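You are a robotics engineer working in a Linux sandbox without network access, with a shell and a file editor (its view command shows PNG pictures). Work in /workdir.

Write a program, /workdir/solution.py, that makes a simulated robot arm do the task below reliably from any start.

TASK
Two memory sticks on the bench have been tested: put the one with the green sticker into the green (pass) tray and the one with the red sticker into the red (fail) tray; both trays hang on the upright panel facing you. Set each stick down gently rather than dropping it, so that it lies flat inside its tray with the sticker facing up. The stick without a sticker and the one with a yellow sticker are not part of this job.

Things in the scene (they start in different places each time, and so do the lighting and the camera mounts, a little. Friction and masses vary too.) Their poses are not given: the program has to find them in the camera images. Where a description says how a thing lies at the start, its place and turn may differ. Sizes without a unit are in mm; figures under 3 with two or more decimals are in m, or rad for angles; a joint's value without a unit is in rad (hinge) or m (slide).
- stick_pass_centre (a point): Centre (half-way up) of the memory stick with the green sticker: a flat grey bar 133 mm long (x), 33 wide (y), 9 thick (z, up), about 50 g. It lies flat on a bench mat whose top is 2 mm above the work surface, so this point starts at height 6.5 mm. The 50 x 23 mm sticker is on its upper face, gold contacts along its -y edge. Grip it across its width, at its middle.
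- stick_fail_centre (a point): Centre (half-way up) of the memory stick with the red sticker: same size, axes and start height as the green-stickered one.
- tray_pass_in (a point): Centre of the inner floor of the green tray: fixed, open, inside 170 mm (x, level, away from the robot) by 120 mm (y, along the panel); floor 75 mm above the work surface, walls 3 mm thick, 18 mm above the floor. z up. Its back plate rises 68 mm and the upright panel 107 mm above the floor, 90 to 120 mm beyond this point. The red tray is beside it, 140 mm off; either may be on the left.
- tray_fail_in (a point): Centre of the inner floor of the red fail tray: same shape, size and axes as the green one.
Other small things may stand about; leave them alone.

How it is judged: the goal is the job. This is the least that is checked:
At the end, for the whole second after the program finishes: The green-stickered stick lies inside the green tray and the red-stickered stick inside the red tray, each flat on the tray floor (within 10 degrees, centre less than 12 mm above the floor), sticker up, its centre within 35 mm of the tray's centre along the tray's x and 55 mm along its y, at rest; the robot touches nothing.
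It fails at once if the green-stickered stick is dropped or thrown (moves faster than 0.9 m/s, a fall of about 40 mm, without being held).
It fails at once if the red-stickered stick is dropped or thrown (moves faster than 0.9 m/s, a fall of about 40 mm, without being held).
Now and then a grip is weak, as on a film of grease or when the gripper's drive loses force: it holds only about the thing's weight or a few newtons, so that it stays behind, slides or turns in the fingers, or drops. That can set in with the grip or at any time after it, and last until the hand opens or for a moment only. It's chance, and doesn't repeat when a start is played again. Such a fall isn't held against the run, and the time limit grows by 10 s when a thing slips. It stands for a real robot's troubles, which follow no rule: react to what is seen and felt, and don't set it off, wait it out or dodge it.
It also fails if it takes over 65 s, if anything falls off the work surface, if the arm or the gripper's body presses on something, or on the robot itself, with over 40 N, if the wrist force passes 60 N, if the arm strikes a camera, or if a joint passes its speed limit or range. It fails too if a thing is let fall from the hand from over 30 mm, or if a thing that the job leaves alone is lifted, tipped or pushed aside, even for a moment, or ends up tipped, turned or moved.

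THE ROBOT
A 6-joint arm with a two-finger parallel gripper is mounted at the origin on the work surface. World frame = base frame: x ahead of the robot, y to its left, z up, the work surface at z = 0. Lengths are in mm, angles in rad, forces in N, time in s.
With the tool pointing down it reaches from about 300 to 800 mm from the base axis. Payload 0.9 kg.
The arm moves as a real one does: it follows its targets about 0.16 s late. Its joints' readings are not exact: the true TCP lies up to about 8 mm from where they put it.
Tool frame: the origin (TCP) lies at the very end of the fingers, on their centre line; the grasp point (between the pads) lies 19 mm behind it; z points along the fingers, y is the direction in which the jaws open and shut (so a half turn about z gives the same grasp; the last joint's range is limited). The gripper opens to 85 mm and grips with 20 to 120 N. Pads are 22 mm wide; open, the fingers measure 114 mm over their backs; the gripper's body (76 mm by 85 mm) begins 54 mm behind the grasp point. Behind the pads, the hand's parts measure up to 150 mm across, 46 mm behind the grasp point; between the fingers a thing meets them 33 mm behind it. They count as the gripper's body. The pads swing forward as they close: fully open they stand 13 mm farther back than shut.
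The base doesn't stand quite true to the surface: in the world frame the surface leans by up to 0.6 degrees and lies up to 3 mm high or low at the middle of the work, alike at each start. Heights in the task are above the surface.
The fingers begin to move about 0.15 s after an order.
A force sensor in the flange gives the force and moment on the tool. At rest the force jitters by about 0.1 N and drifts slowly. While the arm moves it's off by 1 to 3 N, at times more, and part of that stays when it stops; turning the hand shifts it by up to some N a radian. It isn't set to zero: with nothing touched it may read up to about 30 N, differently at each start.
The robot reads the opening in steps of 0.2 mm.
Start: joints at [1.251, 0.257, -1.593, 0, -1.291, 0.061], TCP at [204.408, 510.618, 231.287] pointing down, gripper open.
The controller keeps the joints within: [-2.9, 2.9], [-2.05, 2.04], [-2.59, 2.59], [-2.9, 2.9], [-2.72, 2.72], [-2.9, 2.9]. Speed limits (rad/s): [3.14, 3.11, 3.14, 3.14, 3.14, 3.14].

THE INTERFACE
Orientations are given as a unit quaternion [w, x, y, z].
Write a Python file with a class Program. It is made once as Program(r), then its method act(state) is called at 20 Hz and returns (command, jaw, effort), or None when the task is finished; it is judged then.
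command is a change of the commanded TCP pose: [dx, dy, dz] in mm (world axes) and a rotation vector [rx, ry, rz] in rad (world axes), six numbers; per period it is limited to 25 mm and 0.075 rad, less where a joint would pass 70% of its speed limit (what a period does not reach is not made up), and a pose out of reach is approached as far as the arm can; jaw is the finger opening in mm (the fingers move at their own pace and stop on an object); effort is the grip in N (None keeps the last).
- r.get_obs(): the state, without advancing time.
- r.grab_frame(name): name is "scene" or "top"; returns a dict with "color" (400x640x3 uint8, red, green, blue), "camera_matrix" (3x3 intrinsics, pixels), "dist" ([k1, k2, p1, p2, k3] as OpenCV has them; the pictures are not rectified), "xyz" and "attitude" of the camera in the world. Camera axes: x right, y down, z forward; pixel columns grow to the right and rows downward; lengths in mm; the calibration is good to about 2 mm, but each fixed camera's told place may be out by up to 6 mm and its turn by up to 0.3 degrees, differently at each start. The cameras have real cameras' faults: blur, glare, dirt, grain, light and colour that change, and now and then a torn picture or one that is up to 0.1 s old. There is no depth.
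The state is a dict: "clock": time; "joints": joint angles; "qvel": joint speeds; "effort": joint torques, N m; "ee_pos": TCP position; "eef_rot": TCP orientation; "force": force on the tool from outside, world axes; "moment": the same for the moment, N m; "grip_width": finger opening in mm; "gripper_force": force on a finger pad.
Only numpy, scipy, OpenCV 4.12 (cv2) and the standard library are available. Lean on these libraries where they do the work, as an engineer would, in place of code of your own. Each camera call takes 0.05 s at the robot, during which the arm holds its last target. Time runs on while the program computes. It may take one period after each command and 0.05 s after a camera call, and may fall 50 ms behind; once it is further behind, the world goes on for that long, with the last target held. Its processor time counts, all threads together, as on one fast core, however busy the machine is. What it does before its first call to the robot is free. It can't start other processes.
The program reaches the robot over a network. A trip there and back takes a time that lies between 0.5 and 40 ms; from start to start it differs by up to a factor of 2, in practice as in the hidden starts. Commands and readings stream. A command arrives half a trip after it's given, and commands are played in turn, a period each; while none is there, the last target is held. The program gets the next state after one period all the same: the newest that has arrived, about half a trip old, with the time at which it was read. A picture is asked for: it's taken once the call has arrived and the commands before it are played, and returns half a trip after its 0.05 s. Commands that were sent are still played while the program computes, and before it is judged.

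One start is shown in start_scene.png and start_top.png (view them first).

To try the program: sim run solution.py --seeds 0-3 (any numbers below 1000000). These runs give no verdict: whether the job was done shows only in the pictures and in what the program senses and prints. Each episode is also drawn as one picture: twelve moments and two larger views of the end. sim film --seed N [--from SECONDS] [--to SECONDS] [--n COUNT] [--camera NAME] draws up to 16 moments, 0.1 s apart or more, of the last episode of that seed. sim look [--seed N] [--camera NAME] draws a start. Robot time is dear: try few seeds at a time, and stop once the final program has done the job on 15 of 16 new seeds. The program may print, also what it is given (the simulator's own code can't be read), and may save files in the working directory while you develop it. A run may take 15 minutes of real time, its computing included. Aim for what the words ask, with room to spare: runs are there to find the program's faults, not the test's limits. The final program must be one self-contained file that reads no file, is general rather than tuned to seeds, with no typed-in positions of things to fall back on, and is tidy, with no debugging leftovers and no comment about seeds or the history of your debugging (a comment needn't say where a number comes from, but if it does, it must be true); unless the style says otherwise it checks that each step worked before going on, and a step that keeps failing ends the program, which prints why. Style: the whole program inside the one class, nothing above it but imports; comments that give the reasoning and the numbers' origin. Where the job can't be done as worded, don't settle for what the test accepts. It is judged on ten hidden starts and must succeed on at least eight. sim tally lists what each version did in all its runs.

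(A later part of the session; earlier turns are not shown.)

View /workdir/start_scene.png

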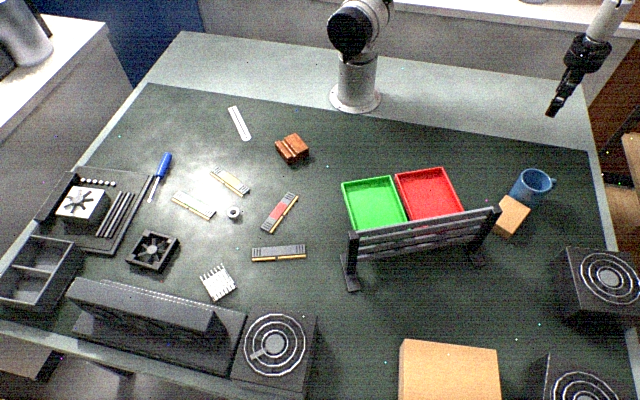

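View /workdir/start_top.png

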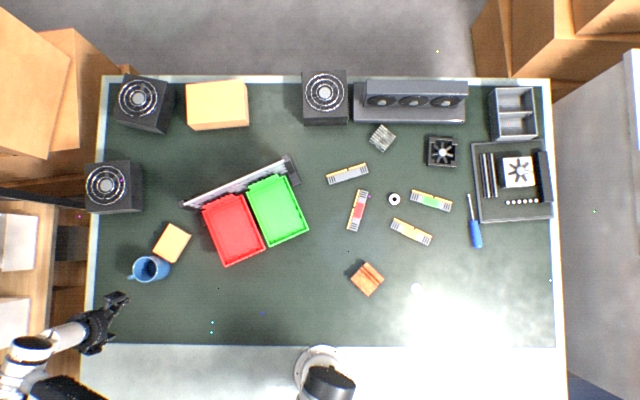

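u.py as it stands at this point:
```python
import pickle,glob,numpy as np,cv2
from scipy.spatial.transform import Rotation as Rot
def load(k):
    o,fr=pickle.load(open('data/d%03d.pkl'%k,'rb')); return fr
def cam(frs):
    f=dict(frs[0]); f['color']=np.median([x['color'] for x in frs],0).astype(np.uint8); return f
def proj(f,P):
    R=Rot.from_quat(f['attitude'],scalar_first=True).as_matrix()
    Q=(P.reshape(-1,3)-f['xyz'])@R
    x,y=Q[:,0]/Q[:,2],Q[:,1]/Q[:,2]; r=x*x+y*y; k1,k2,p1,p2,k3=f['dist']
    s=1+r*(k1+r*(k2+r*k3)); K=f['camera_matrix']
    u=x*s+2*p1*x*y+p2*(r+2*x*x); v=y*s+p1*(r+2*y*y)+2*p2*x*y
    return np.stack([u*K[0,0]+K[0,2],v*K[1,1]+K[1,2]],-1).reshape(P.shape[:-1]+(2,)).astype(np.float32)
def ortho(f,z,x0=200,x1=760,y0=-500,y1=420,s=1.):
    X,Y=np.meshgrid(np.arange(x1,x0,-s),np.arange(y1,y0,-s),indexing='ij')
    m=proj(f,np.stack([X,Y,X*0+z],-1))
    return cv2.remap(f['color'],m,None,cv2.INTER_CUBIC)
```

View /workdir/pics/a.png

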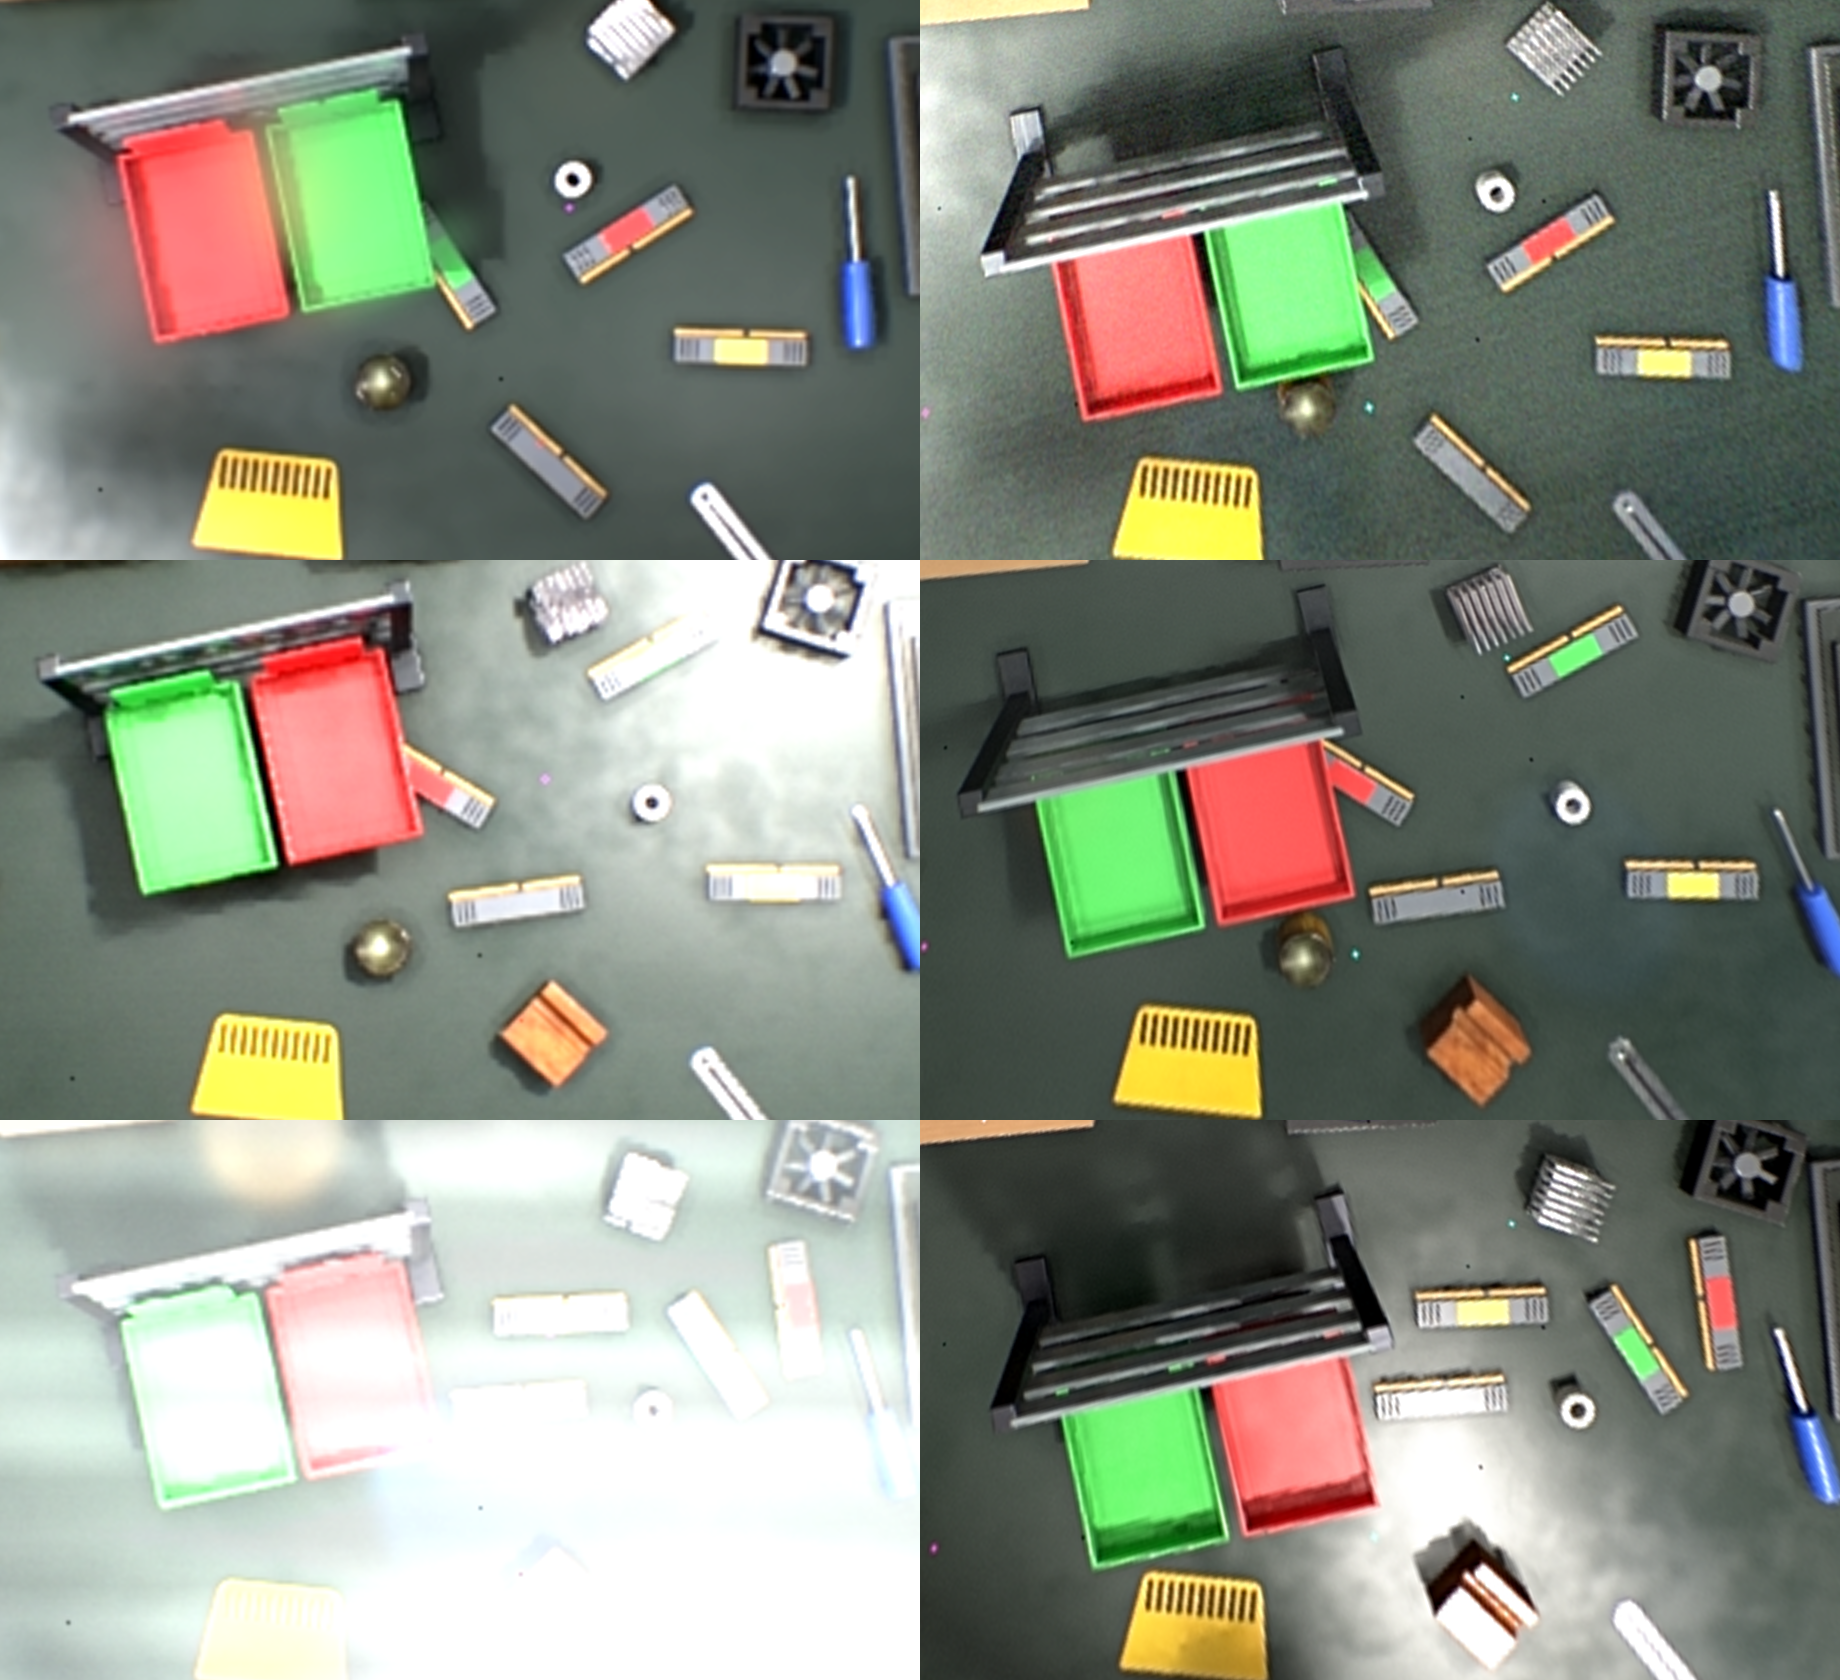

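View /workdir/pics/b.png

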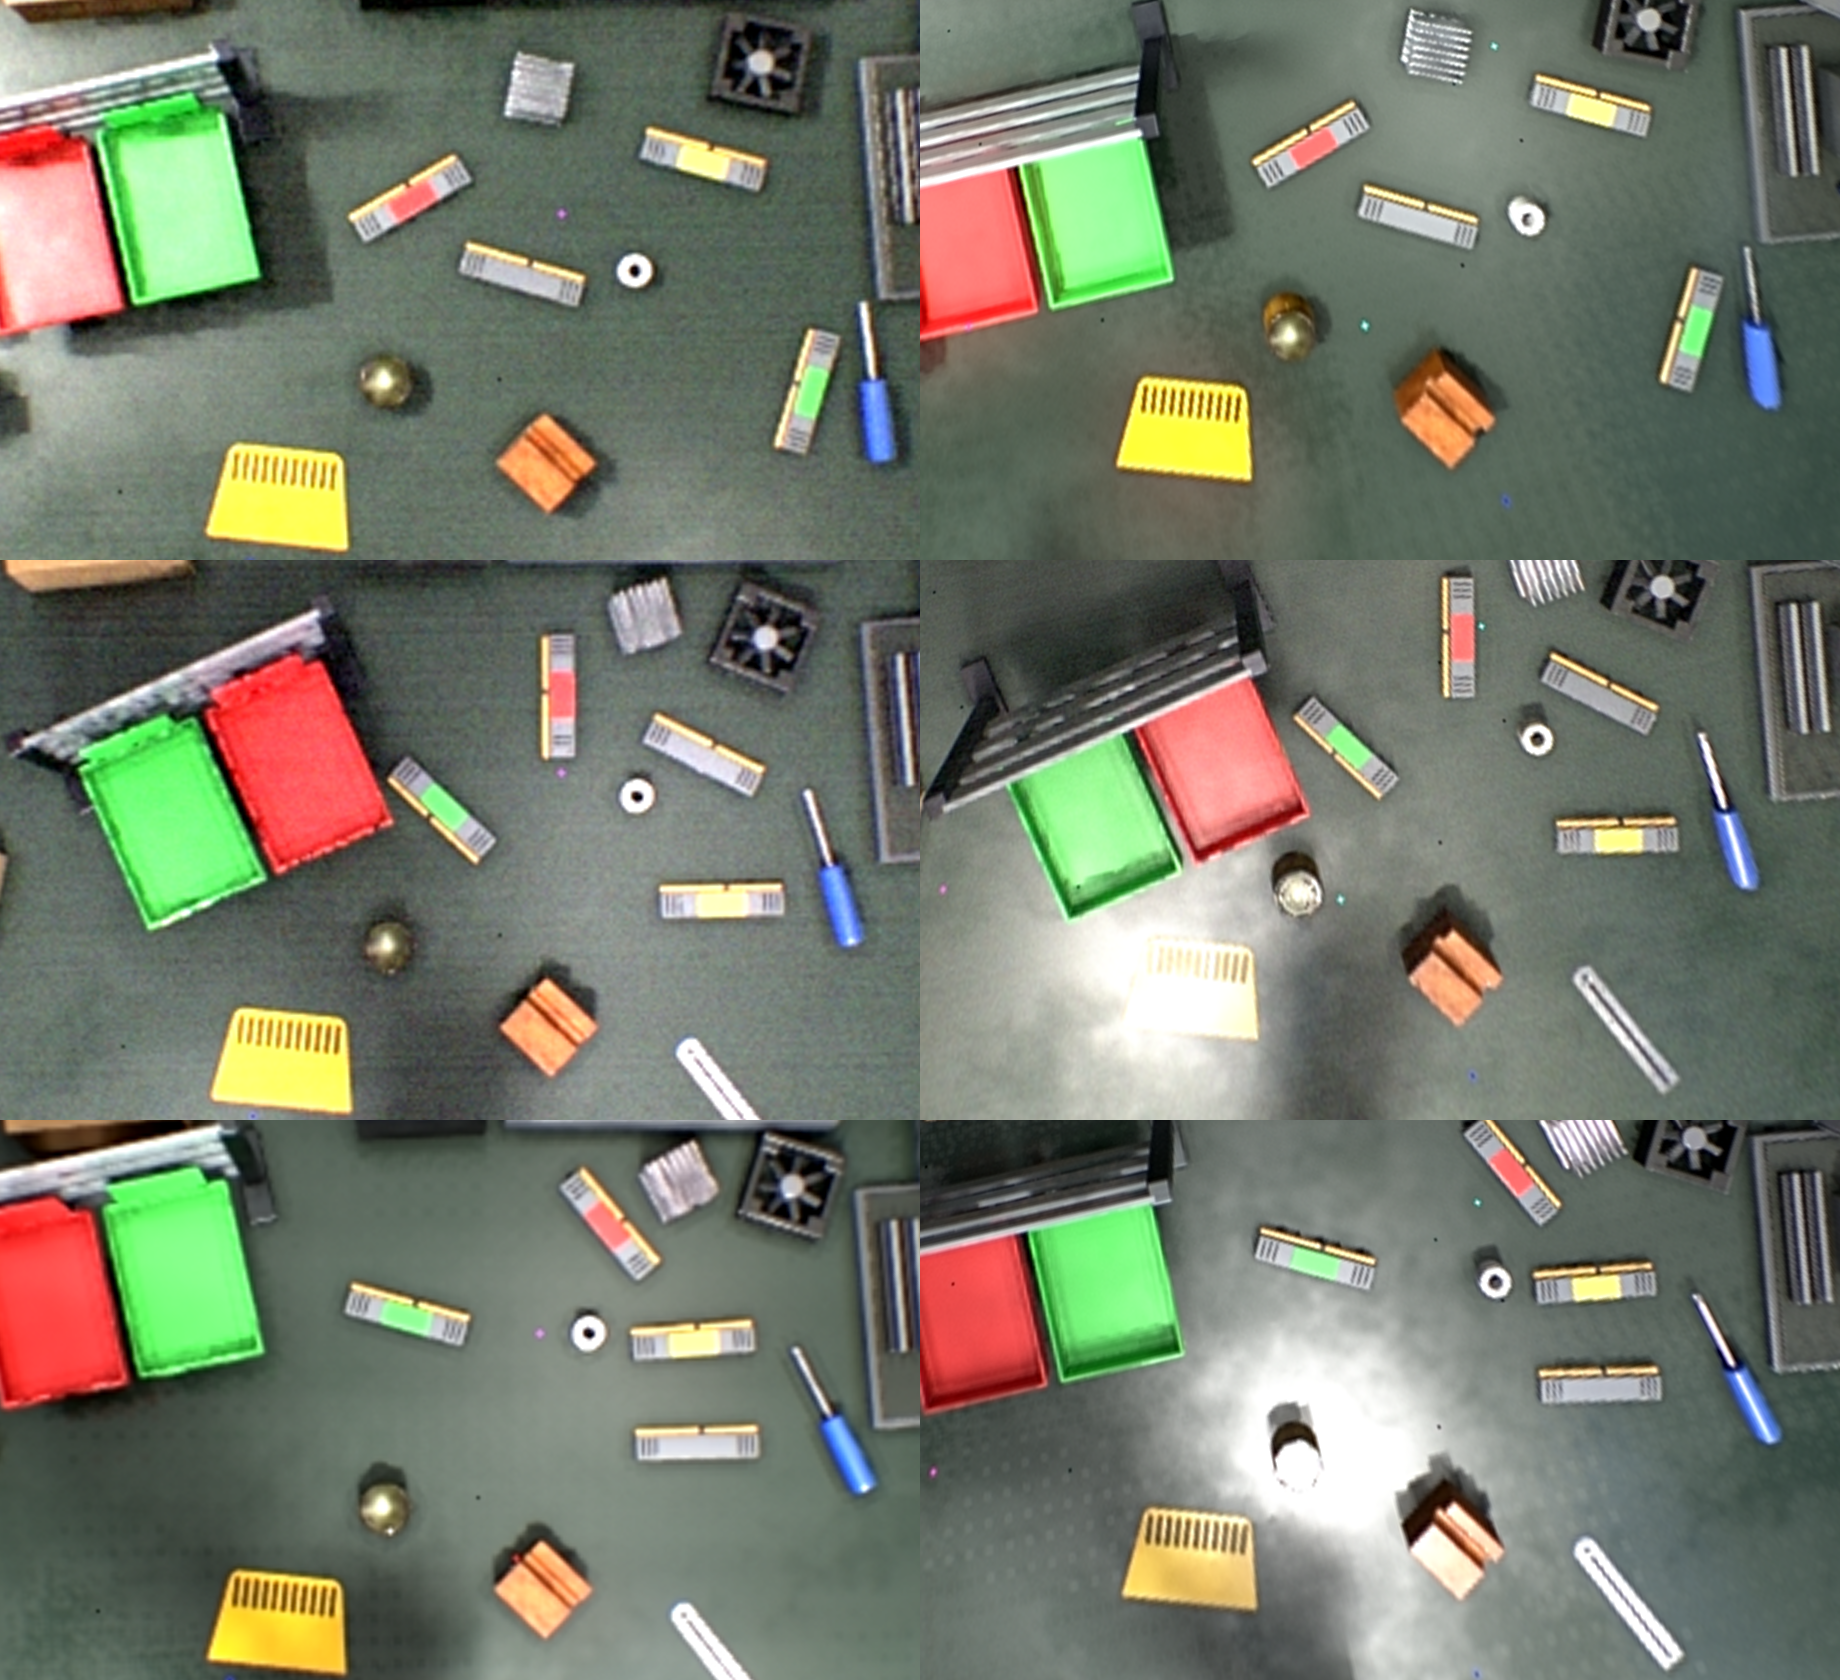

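```bash
cd /workdir; cat > t1.py <<'E'
from u import *
# average appearance of the red stick, and of the rack, in their own frames
st=[];rk={n:[] for n in ('top','scene')}
def rect(f,c,a,z,X,Y):
    P=np.stack([c[0]+X*np.cos(a)-Y*np.sin(a),c[1]+X*np.sin(a)+Y*np.cos(a),X*0+z],-1)
    return cv2.remap(f['color'],proj(f,P),None,cv2.INTER_CUBIC)
out=[]
for k in (1,2,3,4,5,6,7,9,10,11,12,13):
    f=cam(load(k)['scene']); im=ortho(f,11).astype(int)
    m=((im[...,0]-np.maximum(im[...,1],im[...,2])>70)&(abs(im[...,1]-im[...,2])<25)).astype(np.uint8)
    n,l,s,c=cv2.connectedComponentsWithStats(m)
    for i in range(1,n):
        if 800<s[i,4]<1500:
            p=np.argwhere(l==i); w=np.c_[760-p[:,0],420-p[:,1]].astype(float)
            e=np.linalg.eigh(np.cov(w.T))[1][:,1]; a=np.arctan2(e[1],e[0])
            X,Y=np.meshgrid(np.arange(-90,90,.2),np.arange(40,-40,-.2))
            r=rect(f,w.mean(0),a,11,X,Y).astype(float)
            g=r[...,0]-r[...,2]
            if g[:140].sum()>g[260:].sum(): r=r[::-1,::-1]
            st.append(r); print(k,w.mean(0),a,s[i,4])
A=np.mean(st,0)
for x in range(-80,81,10): A[:10,int((x+90)*5)]=255
for y in range(-30,31,10): A[int((40-y)*5),:10]=255
print([(y,A[int((40-y)*5),520:550].mean(0).round().tolist()) for y in range(26,-30,-2)])
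print([(x,A[190:210,int((x+90)*5)].mean(0).round().tolist()) for x in range(0,76,2)])
cv2.imwrite('pics/a.png',np.vstack([A,st[1],st[7]])[:,:,::-1])
ims=[cv2.resize(cam(load(k)[n])['color'][a:a+160,b:b+240],None,fx=4,fy=4,interpolation=cv2.INTER_CUBIC) for k,n,a,b in ((7,'top',100,120),(7,'scene',190,340),(10,'top',100,120),(10,'scene',180,330))]
cv2.imwrite('pics/b.png',np.vstack([np.hstack(ims[:2]),np.hstack(ims[2:])])[:,:,::-1])
E
python3 t1.py
```

View /workdir/pics/a.png

View /workdir/pics/b.png

```text
1 [ 489.29889924 -351.84674005] 2.716692494402945 1181
2 [566.94950268  13.82938026] 2.1153666906322233 1307
3 [ 496.33571429 -159.56734694] 2.302791851032271 980
4 [ 673.3877551  -206.61714286] -2.4512198980922433 1225
5 [ 669.63062409 -137.76923077] 1.852188846510324 1378
6 [ 646.62668666 -148.82383808] -3.1182572299574733 1334
7 [ 500.60687961 -327.83619984] 3.082737153630522 1221
9 [ 542.75635408 -248.88080631] 2.319480755335463 1141
10 [ 525.76960784 -257.1004902 ] 1.4258384415581533 1224
11 [ 577.49748382 -380.33141625] -2.984082374719936 1391
12 [ 530.32105263 -107.10087719] 2.076730349877653 1140
13 [ 484.34598792 -216.51596204] -2.79419301598226 1159
[(26, [86.0, 97.0, 87.0]), (24, [83.0, 94.0, 85.0]), (22, [79.0, 90.0, 82.0]), (20, [75.0, 83.0, 78.0]), (18, [74.0, 73.0, 71.0]), (16, [94.0, 75.0, 75.0]), (14, [153.0, 106.0, 106.0]), (12, [216.0, 140.0, 140.0]), (10, [247.0, 140.0, 139.0]), (8, [253.0, 124.0, 123.0]), (6, [254.0, 114.0, 113.0]), (4, [255.0, 111.0, 109.0]), (2, [255.0, 110.0, 108.0]), (0, [255.0, 110.0, 109.0]), (-2, [255.0, 109.0, 109.0]), (-4, [255.0, 109.0, 108.0]), (-6, [254.0, 109.0, 108.0]), (-8, [253.0, 113.0, 108.0]), (-10, [248.0, 128.0, 114.0]), (-12, [236.0, 147.0, 119.0]), (-14, [226.0, 172.0, 128.0]), (-16, [235.0, 206.0, 150.0]), (-18, [226.0, 204.0, 147.0]), (-20, [176.0, 156.0, 107.0]), (-22, [120.0, 105.0, 70.0]), (-24, [86.0, 81.0, 59.0]), (-26, [78.0, 82.0, 70.0]), (-28, [84.0, 92.0, 83.0])]
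[(0, [255.0, 111.0, 108.0]), (2, [255.0, 110.0, 108.0]), (4, [255.0, 110.0, 108.0]), (6, [255.0, 110.0, 108.0]), (8, [255.0, 110.0, 108.0]), (10, [255.0, 111.0, 109.0]), (12, [255.0, 111.0, 109.0]), (14, [255.0, 110.0, 108.0]), (16, [255.0, 110.0, 108.0]), (18, [255.0, 109.0, 109.0]), (20, [254.0, 110.0, 110.0]), (22, [252.0, 117.0, 119.0]), (24, [247.0, 140.0, 144.0]), (26, [236.0, 165.0, 171.0]), (28, [211.0, 174.0, 179.0]), (30, [189.0, 177.0, 183.0]), (32, [181.0, 181.0, 187.0]), (34, [178.0, 183.0, 189.0]), (36, [179.0, 184.0, 189.0]), (38, [182.0, 186.0, 191.0]), (40, [185.0, 188.0, 192.0]), (42, [169.0, 171.0, 175.0]), (44, [124.0, 125.0, 129.0]), (46, [124.0, 125.0, 129.0]), (48, [171.0, 172.0, 175.0]), (50, [150.0, 151.0, 155.0]), (52, [122.0, 124.0, 127.0]), (54, [157.0, 159.0, 162.0]), (56, [168.0, 170.0, 174.0]), (58, [128.0, 130.0, 135.0]), (60, [131.0, 133.0, 137.0]), (62, [176.0, 179.0, 182.0]), (64, [179.0, 182.0, 182.0]), (66, [121.0, 125.0, 123.0]), (68, [71.0, 76.0, 72.0]), (70, [61.0, 68.0, 63.0]), (72, [70.0, 78.0, 72.0]), (74, [79.0, 90.0, 82.0])]
[ WARN:0@1.547] global loadsave.cpp:1063 imwrite_ Unsupported depth image for selected encoder is fallbacked to CV_8U.
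```

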